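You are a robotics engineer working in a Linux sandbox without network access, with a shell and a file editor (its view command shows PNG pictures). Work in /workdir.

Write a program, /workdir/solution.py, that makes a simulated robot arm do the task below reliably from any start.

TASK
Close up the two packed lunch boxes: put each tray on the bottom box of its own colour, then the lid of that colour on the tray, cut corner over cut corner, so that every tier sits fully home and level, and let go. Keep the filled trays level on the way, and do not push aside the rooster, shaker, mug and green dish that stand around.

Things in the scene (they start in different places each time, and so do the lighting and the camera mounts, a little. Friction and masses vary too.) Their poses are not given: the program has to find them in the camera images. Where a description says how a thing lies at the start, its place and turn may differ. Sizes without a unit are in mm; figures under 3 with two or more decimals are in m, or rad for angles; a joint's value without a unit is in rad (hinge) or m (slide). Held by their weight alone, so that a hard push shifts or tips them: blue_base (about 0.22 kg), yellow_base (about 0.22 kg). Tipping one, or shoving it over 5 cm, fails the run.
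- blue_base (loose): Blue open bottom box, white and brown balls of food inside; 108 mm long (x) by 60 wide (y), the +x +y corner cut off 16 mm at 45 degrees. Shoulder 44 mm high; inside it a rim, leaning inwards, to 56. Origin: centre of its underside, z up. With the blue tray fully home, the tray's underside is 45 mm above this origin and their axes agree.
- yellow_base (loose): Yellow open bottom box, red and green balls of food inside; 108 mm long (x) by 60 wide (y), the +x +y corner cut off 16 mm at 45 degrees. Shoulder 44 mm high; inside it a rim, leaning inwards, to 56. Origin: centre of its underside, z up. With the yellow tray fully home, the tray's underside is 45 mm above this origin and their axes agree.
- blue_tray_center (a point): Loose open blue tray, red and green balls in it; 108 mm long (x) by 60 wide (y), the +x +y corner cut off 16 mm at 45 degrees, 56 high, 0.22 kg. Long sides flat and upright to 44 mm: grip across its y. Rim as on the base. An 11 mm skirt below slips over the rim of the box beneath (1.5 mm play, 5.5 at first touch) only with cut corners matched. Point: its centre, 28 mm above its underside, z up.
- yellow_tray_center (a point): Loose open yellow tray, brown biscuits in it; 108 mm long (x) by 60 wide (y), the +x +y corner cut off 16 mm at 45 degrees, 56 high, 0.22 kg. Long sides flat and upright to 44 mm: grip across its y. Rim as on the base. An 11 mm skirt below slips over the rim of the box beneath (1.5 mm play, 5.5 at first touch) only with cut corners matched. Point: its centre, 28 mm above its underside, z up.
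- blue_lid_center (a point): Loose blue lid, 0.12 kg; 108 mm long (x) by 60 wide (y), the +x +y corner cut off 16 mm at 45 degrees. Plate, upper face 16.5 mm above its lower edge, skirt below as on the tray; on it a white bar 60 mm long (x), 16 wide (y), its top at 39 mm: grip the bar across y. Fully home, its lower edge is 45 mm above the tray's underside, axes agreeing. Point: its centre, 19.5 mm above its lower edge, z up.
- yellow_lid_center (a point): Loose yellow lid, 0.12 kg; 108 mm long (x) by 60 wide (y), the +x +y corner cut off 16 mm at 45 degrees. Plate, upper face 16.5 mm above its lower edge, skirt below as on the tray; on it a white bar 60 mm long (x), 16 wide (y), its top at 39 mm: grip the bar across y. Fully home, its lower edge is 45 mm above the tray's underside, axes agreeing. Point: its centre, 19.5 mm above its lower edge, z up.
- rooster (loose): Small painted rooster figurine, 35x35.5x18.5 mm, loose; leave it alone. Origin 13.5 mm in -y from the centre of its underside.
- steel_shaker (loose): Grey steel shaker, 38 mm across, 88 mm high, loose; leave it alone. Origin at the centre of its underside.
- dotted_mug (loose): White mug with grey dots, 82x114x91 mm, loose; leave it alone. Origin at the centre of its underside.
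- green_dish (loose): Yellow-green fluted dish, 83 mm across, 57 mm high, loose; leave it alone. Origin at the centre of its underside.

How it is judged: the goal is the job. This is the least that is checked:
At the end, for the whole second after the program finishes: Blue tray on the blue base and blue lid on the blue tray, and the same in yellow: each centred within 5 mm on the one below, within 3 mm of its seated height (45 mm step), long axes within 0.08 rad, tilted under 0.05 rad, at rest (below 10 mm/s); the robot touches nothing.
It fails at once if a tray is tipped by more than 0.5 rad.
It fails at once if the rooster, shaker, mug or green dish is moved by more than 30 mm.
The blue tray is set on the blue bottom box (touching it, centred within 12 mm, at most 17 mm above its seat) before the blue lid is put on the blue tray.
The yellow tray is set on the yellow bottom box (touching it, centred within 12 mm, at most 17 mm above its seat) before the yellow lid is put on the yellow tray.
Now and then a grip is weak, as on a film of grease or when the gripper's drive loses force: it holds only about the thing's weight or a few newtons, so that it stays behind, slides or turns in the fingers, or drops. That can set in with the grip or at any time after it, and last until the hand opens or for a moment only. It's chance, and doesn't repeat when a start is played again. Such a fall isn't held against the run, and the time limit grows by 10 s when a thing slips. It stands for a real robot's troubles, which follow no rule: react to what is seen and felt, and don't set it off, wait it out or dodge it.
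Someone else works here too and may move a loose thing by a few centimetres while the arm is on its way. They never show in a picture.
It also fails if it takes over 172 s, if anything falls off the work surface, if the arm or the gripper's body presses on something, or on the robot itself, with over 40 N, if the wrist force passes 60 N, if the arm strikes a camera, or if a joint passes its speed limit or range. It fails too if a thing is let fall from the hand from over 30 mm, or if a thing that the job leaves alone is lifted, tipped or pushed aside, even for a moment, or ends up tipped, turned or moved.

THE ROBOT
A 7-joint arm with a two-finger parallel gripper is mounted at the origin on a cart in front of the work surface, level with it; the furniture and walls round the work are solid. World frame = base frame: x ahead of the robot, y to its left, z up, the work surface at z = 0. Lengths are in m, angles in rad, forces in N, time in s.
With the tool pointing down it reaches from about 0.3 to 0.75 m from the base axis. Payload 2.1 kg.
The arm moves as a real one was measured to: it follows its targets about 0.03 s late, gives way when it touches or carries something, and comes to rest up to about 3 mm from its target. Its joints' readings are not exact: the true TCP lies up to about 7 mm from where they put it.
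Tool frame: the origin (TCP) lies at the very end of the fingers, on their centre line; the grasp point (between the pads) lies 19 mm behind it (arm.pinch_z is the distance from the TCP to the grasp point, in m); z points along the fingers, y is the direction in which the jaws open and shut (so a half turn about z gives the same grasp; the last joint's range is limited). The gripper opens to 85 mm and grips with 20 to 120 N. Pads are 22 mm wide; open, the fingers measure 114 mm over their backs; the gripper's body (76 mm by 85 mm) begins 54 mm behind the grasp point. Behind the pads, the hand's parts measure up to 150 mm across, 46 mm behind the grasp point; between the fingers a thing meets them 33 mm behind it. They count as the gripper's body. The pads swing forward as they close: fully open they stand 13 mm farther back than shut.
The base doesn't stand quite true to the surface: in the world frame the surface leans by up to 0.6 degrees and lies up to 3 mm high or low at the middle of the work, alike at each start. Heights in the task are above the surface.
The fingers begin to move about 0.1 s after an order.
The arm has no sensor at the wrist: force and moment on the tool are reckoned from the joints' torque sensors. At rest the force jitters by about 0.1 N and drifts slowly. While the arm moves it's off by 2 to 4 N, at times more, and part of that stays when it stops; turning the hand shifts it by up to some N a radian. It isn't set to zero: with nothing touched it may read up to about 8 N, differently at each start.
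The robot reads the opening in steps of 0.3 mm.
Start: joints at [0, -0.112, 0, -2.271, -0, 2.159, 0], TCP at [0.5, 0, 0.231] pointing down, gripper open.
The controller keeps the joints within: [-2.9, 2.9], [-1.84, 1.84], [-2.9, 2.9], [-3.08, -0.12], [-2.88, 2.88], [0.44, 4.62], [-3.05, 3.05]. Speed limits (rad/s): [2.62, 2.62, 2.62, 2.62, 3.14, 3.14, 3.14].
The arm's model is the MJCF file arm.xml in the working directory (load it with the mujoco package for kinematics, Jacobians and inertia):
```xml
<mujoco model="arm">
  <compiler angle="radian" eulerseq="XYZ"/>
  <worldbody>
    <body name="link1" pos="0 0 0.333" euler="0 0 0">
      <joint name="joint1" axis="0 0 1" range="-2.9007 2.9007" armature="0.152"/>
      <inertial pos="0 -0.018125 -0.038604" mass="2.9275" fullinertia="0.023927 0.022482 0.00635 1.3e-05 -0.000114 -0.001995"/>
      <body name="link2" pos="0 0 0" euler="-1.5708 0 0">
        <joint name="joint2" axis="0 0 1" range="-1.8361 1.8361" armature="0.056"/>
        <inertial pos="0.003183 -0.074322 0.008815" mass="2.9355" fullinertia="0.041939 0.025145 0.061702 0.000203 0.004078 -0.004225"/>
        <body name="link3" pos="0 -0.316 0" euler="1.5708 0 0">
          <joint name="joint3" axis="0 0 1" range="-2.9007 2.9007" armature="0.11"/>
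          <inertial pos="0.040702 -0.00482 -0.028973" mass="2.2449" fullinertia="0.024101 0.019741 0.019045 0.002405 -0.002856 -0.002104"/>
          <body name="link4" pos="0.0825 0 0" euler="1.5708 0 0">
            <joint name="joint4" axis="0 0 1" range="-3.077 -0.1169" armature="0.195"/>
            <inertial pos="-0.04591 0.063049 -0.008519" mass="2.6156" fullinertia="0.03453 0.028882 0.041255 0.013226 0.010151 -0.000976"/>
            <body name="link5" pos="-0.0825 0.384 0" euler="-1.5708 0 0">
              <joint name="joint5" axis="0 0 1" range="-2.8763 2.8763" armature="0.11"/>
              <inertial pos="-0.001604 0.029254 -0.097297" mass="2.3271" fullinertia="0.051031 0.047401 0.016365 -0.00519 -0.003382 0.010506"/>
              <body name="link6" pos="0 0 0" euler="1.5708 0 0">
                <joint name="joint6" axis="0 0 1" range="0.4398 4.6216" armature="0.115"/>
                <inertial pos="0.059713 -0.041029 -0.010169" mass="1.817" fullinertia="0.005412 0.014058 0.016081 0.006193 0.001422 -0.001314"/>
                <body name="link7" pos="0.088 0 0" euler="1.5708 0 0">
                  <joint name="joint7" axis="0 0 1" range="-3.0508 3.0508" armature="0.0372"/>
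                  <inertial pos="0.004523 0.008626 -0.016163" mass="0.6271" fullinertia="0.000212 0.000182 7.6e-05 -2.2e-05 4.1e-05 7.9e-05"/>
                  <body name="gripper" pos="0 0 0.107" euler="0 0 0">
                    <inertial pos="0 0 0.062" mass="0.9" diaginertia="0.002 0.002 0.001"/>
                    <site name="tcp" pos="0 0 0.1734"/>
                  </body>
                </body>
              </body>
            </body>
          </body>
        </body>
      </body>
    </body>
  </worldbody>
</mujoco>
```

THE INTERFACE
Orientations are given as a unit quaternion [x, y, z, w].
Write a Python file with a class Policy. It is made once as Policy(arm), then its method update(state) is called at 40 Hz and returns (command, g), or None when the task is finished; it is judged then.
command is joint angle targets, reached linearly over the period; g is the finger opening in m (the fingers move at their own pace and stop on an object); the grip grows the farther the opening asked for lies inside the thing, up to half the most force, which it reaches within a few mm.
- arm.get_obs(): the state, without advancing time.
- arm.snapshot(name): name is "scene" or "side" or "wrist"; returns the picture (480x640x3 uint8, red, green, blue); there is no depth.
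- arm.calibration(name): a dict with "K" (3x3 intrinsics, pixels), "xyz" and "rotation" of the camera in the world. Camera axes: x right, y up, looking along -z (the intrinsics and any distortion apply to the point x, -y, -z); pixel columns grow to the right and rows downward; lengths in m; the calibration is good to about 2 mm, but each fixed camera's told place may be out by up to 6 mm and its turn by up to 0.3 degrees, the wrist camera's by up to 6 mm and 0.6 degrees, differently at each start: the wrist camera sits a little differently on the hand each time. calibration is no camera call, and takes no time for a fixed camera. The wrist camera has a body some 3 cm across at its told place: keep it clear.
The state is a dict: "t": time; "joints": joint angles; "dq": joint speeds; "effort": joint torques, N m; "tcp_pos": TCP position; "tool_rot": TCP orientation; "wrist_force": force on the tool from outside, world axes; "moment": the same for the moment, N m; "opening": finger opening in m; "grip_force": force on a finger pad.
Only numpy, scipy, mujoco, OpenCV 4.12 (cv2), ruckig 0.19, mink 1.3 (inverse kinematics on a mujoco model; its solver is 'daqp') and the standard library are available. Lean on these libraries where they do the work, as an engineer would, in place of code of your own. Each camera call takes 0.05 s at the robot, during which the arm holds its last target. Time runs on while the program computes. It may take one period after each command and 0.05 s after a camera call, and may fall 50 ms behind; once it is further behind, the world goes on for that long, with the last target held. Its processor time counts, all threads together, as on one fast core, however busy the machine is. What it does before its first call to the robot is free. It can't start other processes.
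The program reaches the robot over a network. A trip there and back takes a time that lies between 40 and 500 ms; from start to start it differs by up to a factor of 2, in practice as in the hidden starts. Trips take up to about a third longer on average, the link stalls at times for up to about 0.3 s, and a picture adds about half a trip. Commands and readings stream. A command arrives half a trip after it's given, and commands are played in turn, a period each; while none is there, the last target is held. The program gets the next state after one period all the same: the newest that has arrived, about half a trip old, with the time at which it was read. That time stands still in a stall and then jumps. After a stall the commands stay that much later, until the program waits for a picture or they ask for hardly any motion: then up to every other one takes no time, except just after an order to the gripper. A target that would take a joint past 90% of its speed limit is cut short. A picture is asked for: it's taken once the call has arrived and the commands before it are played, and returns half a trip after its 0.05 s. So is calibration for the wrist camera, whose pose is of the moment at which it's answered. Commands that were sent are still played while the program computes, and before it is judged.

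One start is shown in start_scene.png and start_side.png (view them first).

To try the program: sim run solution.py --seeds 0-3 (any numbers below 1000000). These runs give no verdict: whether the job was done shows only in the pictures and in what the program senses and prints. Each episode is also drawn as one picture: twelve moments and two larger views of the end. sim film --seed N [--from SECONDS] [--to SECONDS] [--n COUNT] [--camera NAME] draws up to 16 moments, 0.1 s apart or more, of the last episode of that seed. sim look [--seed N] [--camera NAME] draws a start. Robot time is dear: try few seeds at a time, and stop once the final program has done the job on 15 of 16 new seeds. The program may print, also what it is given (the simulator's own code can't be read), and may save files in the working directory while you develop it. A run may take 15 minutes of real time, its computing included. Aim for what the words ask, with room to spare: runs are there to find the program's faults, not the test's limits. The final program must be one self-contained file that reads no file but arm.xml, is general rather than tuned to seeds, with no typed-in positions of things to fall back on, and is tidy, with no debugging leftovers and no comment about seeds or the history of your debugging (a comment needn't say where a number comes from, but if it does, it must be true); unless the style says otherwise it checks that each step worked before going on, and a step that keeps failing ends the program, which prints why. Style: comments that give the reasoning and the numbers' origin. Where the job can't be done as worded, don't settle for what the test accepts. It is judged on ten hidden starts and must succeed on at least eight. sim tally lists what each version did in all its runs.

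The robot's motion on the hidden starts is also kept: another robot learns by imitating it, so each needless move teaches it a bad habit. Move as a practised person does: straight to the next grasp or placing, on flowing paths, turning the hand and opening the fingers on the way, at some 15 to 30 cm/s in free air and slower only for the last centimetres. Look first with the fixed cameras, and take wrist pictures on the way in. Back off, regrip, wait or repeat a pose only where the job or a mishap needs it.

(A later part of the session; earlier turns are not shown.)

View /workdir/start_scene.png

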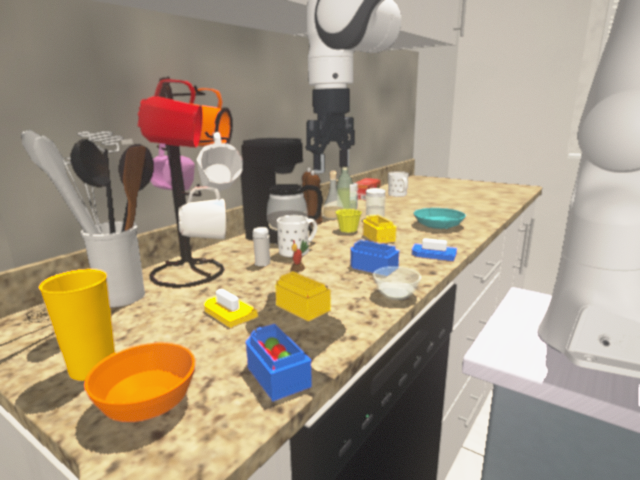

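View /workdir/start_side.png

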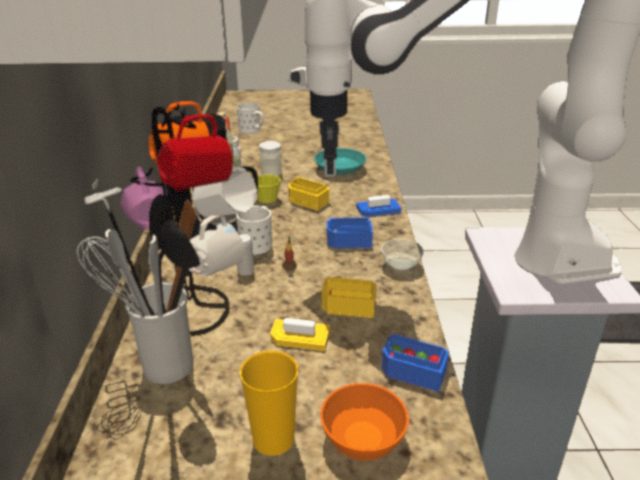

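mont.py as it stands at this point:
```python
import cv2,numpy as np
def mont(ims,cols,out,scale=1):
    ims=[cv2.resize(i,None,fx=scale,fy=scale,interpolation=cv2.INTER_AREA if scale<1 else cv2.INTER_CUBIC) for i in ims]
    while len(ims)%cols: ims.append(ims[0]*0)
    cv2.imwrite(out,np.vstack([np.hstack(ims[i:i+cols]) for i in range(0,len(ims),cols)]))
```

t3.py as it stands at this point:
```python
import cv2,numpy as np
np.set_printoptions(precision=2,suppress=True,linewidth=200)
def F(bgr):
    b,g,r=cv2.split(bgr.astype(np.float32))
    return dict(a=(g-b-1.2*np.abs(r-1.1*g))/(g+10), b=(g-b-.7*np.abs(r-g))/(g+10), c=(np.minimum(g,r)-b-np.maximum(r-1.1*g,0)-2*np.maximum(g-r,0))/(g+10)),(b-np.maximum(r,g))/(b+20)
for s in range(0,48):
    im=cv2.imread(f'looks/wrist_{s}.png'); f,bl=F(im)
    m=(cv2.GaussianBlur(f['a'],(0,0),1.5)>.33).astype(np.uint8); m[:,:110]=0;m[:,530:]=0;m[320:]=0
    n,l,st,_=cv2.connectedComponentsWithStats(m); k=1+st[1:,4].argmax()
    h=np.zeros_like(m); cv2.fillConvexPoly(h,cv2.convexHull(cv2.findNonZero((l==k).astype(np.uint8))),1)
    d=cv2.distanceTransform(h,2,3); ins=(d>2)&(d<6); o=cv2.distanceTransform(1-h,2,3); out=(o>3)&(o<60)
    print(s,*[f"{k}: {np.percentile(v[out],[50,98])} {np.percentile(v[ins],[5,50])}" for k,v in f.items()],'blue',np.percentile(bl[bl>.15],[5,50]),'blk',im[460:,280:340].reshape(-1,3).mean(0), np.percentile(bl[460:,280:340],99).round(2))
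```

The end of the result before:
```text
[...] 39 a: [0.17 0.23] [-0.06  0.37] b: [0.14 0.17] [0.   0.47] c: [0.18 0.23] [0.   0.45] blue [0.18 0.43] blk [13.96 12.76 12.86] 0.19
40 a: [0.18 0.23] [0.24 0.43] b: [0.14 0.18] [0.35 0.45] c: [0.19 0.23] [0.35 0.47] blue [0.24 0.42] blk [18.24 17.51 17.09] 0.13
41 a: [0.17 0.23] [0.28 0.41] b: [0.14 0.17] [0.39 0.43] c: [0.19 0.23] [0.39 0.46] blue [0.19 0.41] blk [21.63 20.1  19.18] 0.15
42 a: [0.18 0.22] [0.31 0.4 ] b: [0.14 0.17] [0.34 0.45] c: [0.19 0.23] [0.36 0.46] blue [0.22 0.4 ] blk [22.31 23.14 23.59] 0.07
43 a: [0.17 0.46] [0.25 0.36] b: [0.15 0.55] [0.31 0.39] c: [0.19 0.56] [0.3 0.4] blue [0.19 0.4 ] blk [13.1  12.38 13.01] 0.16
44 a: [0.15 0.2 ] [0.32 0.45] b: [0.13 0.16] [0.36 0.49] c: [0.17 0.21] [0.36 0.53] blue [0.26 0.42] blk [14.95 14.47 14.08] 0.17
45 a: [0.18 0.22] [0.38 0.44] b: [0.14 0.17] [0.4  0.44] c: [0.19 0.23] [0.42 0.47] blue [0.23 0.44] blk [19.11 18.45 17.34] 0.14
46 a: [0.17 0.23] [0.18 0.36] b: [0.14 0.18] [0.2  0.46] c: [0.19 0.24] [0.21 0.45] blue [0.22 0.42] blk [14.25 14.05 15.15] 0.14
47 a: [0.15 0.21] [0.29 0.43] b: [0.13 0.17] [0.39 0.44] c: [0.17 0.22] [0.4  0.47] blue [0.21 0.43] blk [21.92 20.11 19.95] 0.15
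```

```bash
cd /workdir; cat > vis.py <<'E'
import cv2
import numpy as np
from scipy.ndimage import maximum_filter
from scipy.spatial.transform import Rotation

cv2.setNumThreads(1)
LENGTH, WIDTH, CUT = 0.108, 0.060, 0.016
SHOULDER, BOX_HEIGHT, STEP = 0.044, 0.056, 0.045
PLATE, LID_HEIGHT, BAR_WIDTH = 0.0165, 0.039, 0.016
RIM_INSET = 0.008


def pose(xyz=(0, 0, 0), rot=None):
    T = np.eye(4)
    T[:3, 3] = xyz
    if rot is not None:
        T[:3, :3] = rot
    return T


def turn(x=0.0, y=0.0, z=0.0):
    return Rotation.from_rotvec([x, y, z]).as_matrix()


def yaw_of(T):
    return np.arctan2(T[1, 0], T[0, 0])


def tilt_of(T):
    return np.arccos(min(1.0, abs(T[2, 2])))


def wrap(angle):
    return (angle + np.pi) % (2 * np.pi) - np.pi


def apply(T, points):
    return points @ np.swapaxes(T[..., :3, :3], -1, -2) + T[..., None, :3, 3]


def ring(z, inset=0.0):
    x, y = LENGTH / 2 - inset, WIDTH / 2 - inset
    cut = CUT - inset * (2 - np.sqrt(2))
    return np.array([[-x, -y, z], [x, -y, z], [x, y - cut, z], [x - cut, y, z], [-x, y, z]])


class Shape:
    def __init__(self, bottom, shoulder, rim=None):
        rings = [ring(bottom), ring(shoulder)] + ([ring(rim, RIM_INSET)] if rim else [])
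        self.corners = np.vstack(rings)
        self.centre = np.array([[0, 0, (bottom + shoulder) / 2]])
        self.core = np.vstack([ring(bottom + 0.004, 0.006), ring(shoulder - 0.004, 0.006)])
        bands = [np.tile([0, 0, -1.0], (5, 1))]
        bands += [np.cross(np.roll(a, -1, 0) - a, b - a) for a, b in zip(rings, rings[1:])]
        bands += [np.tile([0, 0, 1.0], (5, 1))]
        edges = [(r[i], r[(i + 1) % 5], bands[k][i], bands[k + 1][i])
                 for k, r in enumerate(rings) for i in range(5)]
        edges += [(rings[0][i], rings[1][i], bands[1][i - 1], bands[1][i]) for i in range(5)]
        self.coarse = self.sample(edges, 0.020)
        self.fine = self.sample(edges, 0.003)

    @staticmethod
    def sample(edges, spacing):
        rows = []
        for a, b, left, right in edges:
            n = max(1, round(np.linalg.norm(b - a) / spacing))
            rows += [(a + (b - a) * (i + 0.5) / n, (b - a) / n, left, right) for i in range(n)]
        return np.array(rows).transpose(1, 0, 2)


BOX = Shape(0.0, SHOULDER, BOX_HEIGHT)
STACK = Shape(-STEP, SHOULDER, BOX_HEIGHT)
LID = Shape(0.0, PLATE)


def lookup(image, uv):
    flat = uv.reshape(-1, 2).astype(np.float32)
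    pad = -len(flat) % 256
    grid = np.vstack([flat, np.zeros((pad + 256, 2), np.float32)]).reshape(-1, 256, 2)
    values = cv2.remap(image, grid, None, cv2.INTER_LINEAR)
    return values.reshape(-1, *image.shape[2:])[:len(flat)].reshape(uv.shape[:-1] + image.shape[2:])


class View:
    def __init__(self, image, K, camera):
        self.rgb = image.astype(np.float32)
        self.K, self.camera = K, camera
        self.clear = np.ones(image.shape[:2], np.float32)
        self.tints = {}

    def tint(self, colour):
        if colour not in self.tints:
            r, g, b = cv2.split(cv2.GaussianBlur(self.rgb, (3, 3), 0.6))
            if colour == "blue":
                value = ((b - np.maximum(r, g)) / (b + 40) - 0.08) / 0.14
            else:
                value = ((g - b - 0.7 * np.abs(r - g)) / (g + 10) - 0.19) / 0.14
            self.tints[colour] = np.clip(value, 0, 1)
        return self.tints[colour]

    def project(self, T, points):
        p = apply(np.linalg.inv(self.camera) @ T, points)
        return p[..., :2] / np.maximum(p[..., 2:], 0.01) * self.K[0, 0] + self.K[:2, 2]

    def hide(self, T, points, margin):
        hull = cv2.convexHull(np.round(self.project(T, points)).astype(np.int32))
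        cv2.fillConvexPoly(self.clear, hull, 0.0)
        cv2.polylines(self.clear, [hull], True, 0.0, 2 * margin + 1)

    def outline(self, shape, samples, T):
        points, along, left, right = samples
        eye = apply(np.linalg.inv(T), self.camera[None, :3, 3])
        facing = [(eye @ n.T)[..., 0, :] > np.sum(points * n, -1) for n in (left, right)]
        uv = self.project(T, points)
        tangent = self.project(T, points + along) - uv
        length = np.hypot(tangent[..., 0], tangent[..., 1]) + 1e-9
        normal = tangent[..., ::-1] * [1, -1] / length[..., None]
        normal *= np.sign(np.sum(normal * (uv - self.project(T, shape.centre)), -1))[..., None]
        return uv, normal, length * (facing[0] != facing[1])

    def contrast(self, shape, colour, T, slack):
        """For many poses at once"""
        tint = self.tint(colour)
        seen = lookup(self.clear, uv := self.project(T, shape.core))
        inside = np.sum(lookup(tint, uv) * seen, -1)
        likely = (inside > 0.45 * seen.sum(-1)) & (inside > 1.5)
        score = np.zeros(len(T))
        if likely.any():
            T = T[likely]
            uv, normal, weight = self.outline(shape, shape.coarse, T)
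            depth = np.linalg.norm(T[:, :3, 3] - self.camera[:3, 3], axis=1)
            step = normal * np.maximum(2.0, slack * self.K[0, 0] / depth)[:, None, None]
            drop = (lookup(tint, uv - step) - lookup(tint, uv + step)) * lookup(self.clear, uv)
            score[likely] = np.sum(drop * weight, -1) / weight.sum(-1)
        return score

    def edges(self, shape, colour, T, reach):
        uv, normal, weight = self.outline(shape, shape.fine, T)
        whole = weight.sum()
        keep = (weight > 0.5) & (lookup(self.clear, uv) > 0.99)
        uv, normal, weight, points = uv[keep], normal[keep], weight[keep], shape.fine[0][keep]
        s = np.arange(-reach - 2, reach + 2.1, 0.5)
        profile = lookup(self.tint(colour), uv[:, None] + s[:, None] * normal[:, None])
        drop = (profile[:, :-8] - profile[:, 8:] + profile[:, 2:-6] - profile[:, 6:-2]) / 2
        best = np.argmax(drop * (1 - 0.3 * np.abs(s[4:-4]) / reach), axis=1)
        found = drop[np.arange(len(best)), best] > 0.4
        at = uv + s[4:-4][best, None] * normal
        found &= lookup(self.clear, at) > 0.99
        rgb = lookup(self.rgb, at[:, None] + np.linspace(-2.5, 2.5, 11)[:, None] * normal[:, None])
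        span = rgb[:, :1] - rgb[:, -1:]
        share = np.sum((rgb - rgb[:, -1:]) * span, -1) / (np.sum(span ** 2, -1) + 1)
        shift = np.clip(np.trapezoid(np.clip(share, 0, 1), dx=0.5) - 2.5, -1.5, 1.5)
        offset = s[4:-4][best] + shift
        return points, uv, normal, offset, found, weight / max(whole, 1)

    def fit(self, shape, colour, T, spread, reaches=(12, 8, 5, 3, 3)):
        """spread: 6 prior sigmas in thing axes."""
        x, start = np.zeros(6), T
        for reach in reaches:
            points, uv, normal, offset, found, weight = self.edges(shape, colour, T, reach)
            if found.sum() < 8:
                return T, 0.0, weight.sum()
            nudges = np.array([pose(d[:3], turn(*d[3:])) for d in np.eye(6) * 1e-4])
            J = np.sum((self.project(T @ nudges, points) - uv) * normal, -1).T / 1e-4
            dx = np.zeros(6)
            for scale in (reach, reach / 2, reach / 4):
                w = found / (1 + ((offset - J @ dx) / scale) ** 2) ** 2 / PIXEL_NOISE ** 2
                prior = np.diag(np.asarray(spread) ** -2.0)
                dx = np.linalg.solve(J.T * w @ J + prior, J.T * w @ offset - prior @ x)
            x += dx
            T = start @ pose(x[:3], turn(*x[3:]))
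        self.dbg = (uv, normal, offset, found, J, w)
        good = found & (np.abs(offset - J @ dx) < 1.5)
        return T, weight[good].sum() / weight.sum(), weight[good].sum()

PIXEL_NOISE = 1.0

def grid(xs, ys, yaws, z):
    x, y, a = np.meshgrid(xs, ys, yaws, indexing="ij")
    T = np.zeros(x.shape + (4, 4))
    T[..., 0, 0] = T[..., 1, 1] = np.cos(a)
    T[..., 1, 0], T[..., 0, 1] = np.sin(a), -np.sin(a)
    T[..., 2, 2] = T[..., 3, 3] = 1
    T[..., 0, 3], T[..., 1, 3], T[..., 2, 3] = x, y, z
    return T
E
cat > dv.py <<'E'
from vis import *
def cam(c): return pose(c['xyz'],Rotation.from_quat(c['rotation']).as_matrix()@np.diag([1,-1,-1]))
def draw(im,v,shape,T,col=(255,0,255),sc=1):
    uv,n,w=v.outline(shape,shape.fine,T)
    for p in uv[w>0]: cv2.circle(im,tuple(np.round(((p+.5)*sc-.5)*16).astype(int)),12,col,-1,cv2.LINE_AA,4)
E
cat > t4.py <<'E'
from dv import *
import vis,pickle,glob,time
from mont import mont
np.set_printoptions(precision=4,suppress=True,linewidth=200)
d=pickle.load(open(sorted(glob.glob('data/p*'))[1],'rb')); c=d['wrist'][1]
crops=[]
for s in range(16):
    im=cv2.imread(f'looks/wrist_{s}.png'); v=View(im[...,::-1],c['K'],cam(c))
    v.clear=1-cv2.dilate(cv2.morphologyEx((im.max(2)<42).astype(np.float32),cv2.MORPH_OPEN,np.ones((5,5))),np.ones((7,7)))*(np.arange(480)>280)[:,None].astype(np.float32)
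    big=cv2.resize(im,None,fx=3,fy=3,interpolation=cv2.INTER_CUBIC)
    for col in ('blue','yellow'):
        t0=time.process_time()
        G=grid(np.arange(.4,.6,.008),np.arange(-.2,.2,.008),np.arange(-1.5,1.6,.2),0).reshape(-1,4,4)
        sc=v.contrast(BOX,col,G,.005); T0=G[sc.argmax()]; t1=time.process_time()
        r=[v.fit(BOX,col,T0@pose(rot=turn(z=a)),[.05,.05,.01,.005,.005,.3]) for a in (0,np.pi)]
        T=max(r,key=lambda x:x[1])[0]
        res=[]
        for ins in (.005,.006,.007,.008,.009):
            vis.RIM_INSET=ins; S=Shape(0,.044,.056); T2,q,_=v.fit(S,col,T,[.05,.05,.01,.005,.005,.3]); uv,n,o,f,J,w=v.dbg; res.append(np.mean(np.minimum(o[f]**2,2))**.5)
        print(s,col,sc.max().round(2),T[:3,3],round(yaw_of(T),3),[round(x[1],2) for x in r],round(t1-t0,3),np.round(res,2))
        draw(big,v,BOX,T,sc=3); u=(v.project(T,BOX.centre)[0]*3).astype(int); crops.append(cv2.getRectSubPix(big,(400,480),(float(u[0]),float(u[1]))))
mont(crops[:15],5,'m1.png')
E
python t4.py
```

View /workdir/m1.png

```text
0 blue 0.85 [0.4657 0.1464 0.0016] -0.329 [np.float64(1.0), np.float64(0.82)] 0.025 [0.53 0.32 0.29 0.29 0.29]
0 yellow 0.92 [ 0.5036 -0.1199  0.0053] 0.164 [np.float64(0.95), np.float64(0.79)] 0.025 [0.6  0.42 0.44 0.44 0.44]
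1 blue 1.0 [ 0.4766 -0.1244  0.0027] 0.316 [np.float64(1.0), np.float64(0.83)] 0.022 [0.51 0.31 0.31 0.31 0.31]
1 yellow 1.0 [0.4811 0.0949 0.0032] -0.053 [np.float64(0.99), np.float64(0.85)] 0.022 [0.38 0.38 0.38 0.38 0.38]
2 blue 1.0 [0.4892 0.0498 0.0012] -0.285 [np.float64(1.0), np.float64(0.85)] 0.018 [0.3 0.3 0.3 0.3 0.3]
2 yellow 0.89 [ 0.4992 -0.0758  0.0007] -0.317 [np.float64(1.0), np.float64(0.8)] 0.02 [0.48 0.46 0.46 0.46 0.46]
3 blue 0.87 [ 0.4685 -0.1182  0.0047] 0.055 [np.float64(0.99), np.float64(0.82)] 0.021 [0.52 0.42 0.42 0.42 0.42]
3 yellow 0.75 [0.4705 0.0515 0.0041] -0.231 [np.float64(1.0), np.float64(0.85)] 0.02 [0.22 0.22 0.22 0.22 0.22]
4 blue 0.74 [ 0.4681  0.1382 -0.0039] -0.281 [np.float64(1.0), np.float64(0.82)] 0.022 [0.39 0.23 0.23 0.23 0.23]
4 yellow 0.8 [ 0.4472 -0.0908 -0.0024] -0.226 [np.float64(1.0), np.float64(0.82)] 0.019 [0.37 0.37 0.37 0.37 0.37]
5 blue 0.91 [ 0.5051 -0.0592 -0.0011] -0.156 [np.float64(0.99), np.float64(0.79)] 0.018 [0.41 0.41 0.41 0.41 0.41]
5 yellow 1.0 [ 0.4464  0.0828 -0.0019] -0.321 [np.float64(1.0), np.float64(0.82)] 0.021 [0.43 0.43 0.43 0.43 0.43]
6 blue 0.97 [0.4824 0.1025 0.006 ] -0.079 [np.float64(1.0), np.float64(0.85)] 0.018 [0.3  0.29 0.29 0.29 0.29]
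6 yellow 1.0 [ 0.5409 -0.0766  0.007 ] -0.121 [np.float64(1.0), np.float64(0.78)] 0.02 [0.45 0.4  0.42 0.42 0.42]
7 blue 0.81 [ 0.4992 -0.1288  0.0032] -0.191 [np.float64(1.0), np.float64(0.77)] 0.018 [0.33 0.29 0.29 0.29 0.29]
7 yellow 1.0 [0.5096 0.133  0.0036] 0.239 [np.float64(0.99), np.float64(0.84)] 0.023 [0.54 0.5  0.44 0.43 0.43]
8 blue 0.76 [0.536  0.1537 0.0035] 0.202 [np.float64(1.0), np.float64(0.86)] 0.021 [0.41 0.36 0.32 0.2  0.22]
8 yellow 0.97 [ 0.4974 -0.1478  0.0032] -0.101 [np.float64(0.99), np.float64(0.77)] 0.02 [0.56 0.4  0.4  0.4  0.4 ]
9 blue 0.62 [ 0.5162 -0.072   0.0032] 0.191 [np.float64(0.86), np.float64(0.73)] 0.018 [0.53 0.53 0.53 0.53 0.53]
9 yellow 0.82 [0.5624 0.1093 0.0035] 0.298 [np.float64(0.87), np.float64(0.8)] 0.021 [0.55 0.51 0.54 0.55 0.55]
10 blue 0.99 [ 0.5061  0.0796 -0.001 ] -0.237 [np.float64(1.0), np.float64(0.86)] 0.02 [0.17 0.16 0.16 0.16 0.16]
10 yellow 0.77 [ 0.4555 -0.0846 -0.0013] 0.24 [np.float64(1.0), np.float64(0.83)] 0.018 [0.43 0.43 0.43 0.43 0.43]
11 blue 1.0 [0.5104 0.0732 0.0007] -0.324 [np.float64(1.0), np.float64(0.86)] 0.019 [0.19 0.18 0.18 0.18 0.18]
11 yellow 0.97 [ 0.4941 -0.0463 -0.0029] -0.259 [np.float64(0.99), np.float64(0.83)] 0.019 [0.4 0.4 0.4 0.4 0.4]
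12 blue 0.88 [ 0.4909 -0.1237  0.0062] -0.229 [np.float64(0.99), np.float64(0.78)] 0.02 [0.32 0.3  0.3  0.3  0.3 ]
12 yellow 0.87 [0.5269 0.0913 0.0041] -0.268 [np.float64(0.99), np.float64(0.91)] 0.024 [0.47 0.43 0.42 0.42 0.42]
13 blue 0.82 [ 0.51   -0.0289  0.0046] -0.167 [np.float64(1.0), np.float64(0.84)] 0.018 [0.19 0.19 0.19 0.19 0.19]
13 yellow 0.82 [0.492  0.1437 0.0054] -0.347 [np.float64(0.99), np.float64(0.83)] 0.026 [0.52 0.34 0.27 0.27 0.27]
14 blue 0.96 [ 0.513  -0.1168  0.0034] 0.249 [np.float64(0.99), np.float64(0.82)] 0.02 [0.61 0.42 0.4  0.4  0.4 ]
14 yellow 0.77 [0.5674 0.1171 0.0036] 0.155 [np.float64(0.94), np.float64(0.82)] 0.02 [0.4  0.41 0.39 0.37 0.37]
15 blue 1.0 [0.5237 0.0761 0.0048] -0.313 [np.float64(0.99), np.float64(0.87)] 0.017 [0.37 0.32 0.32 0.32 0.32]
15 yellow 0.99 [ 0.5402 -0.075   0.0071] -0.114 [np.float64(0.99), np.float64(0.79)] 0.02 [0.51 0.52 0.52 0.52 0.52]
```

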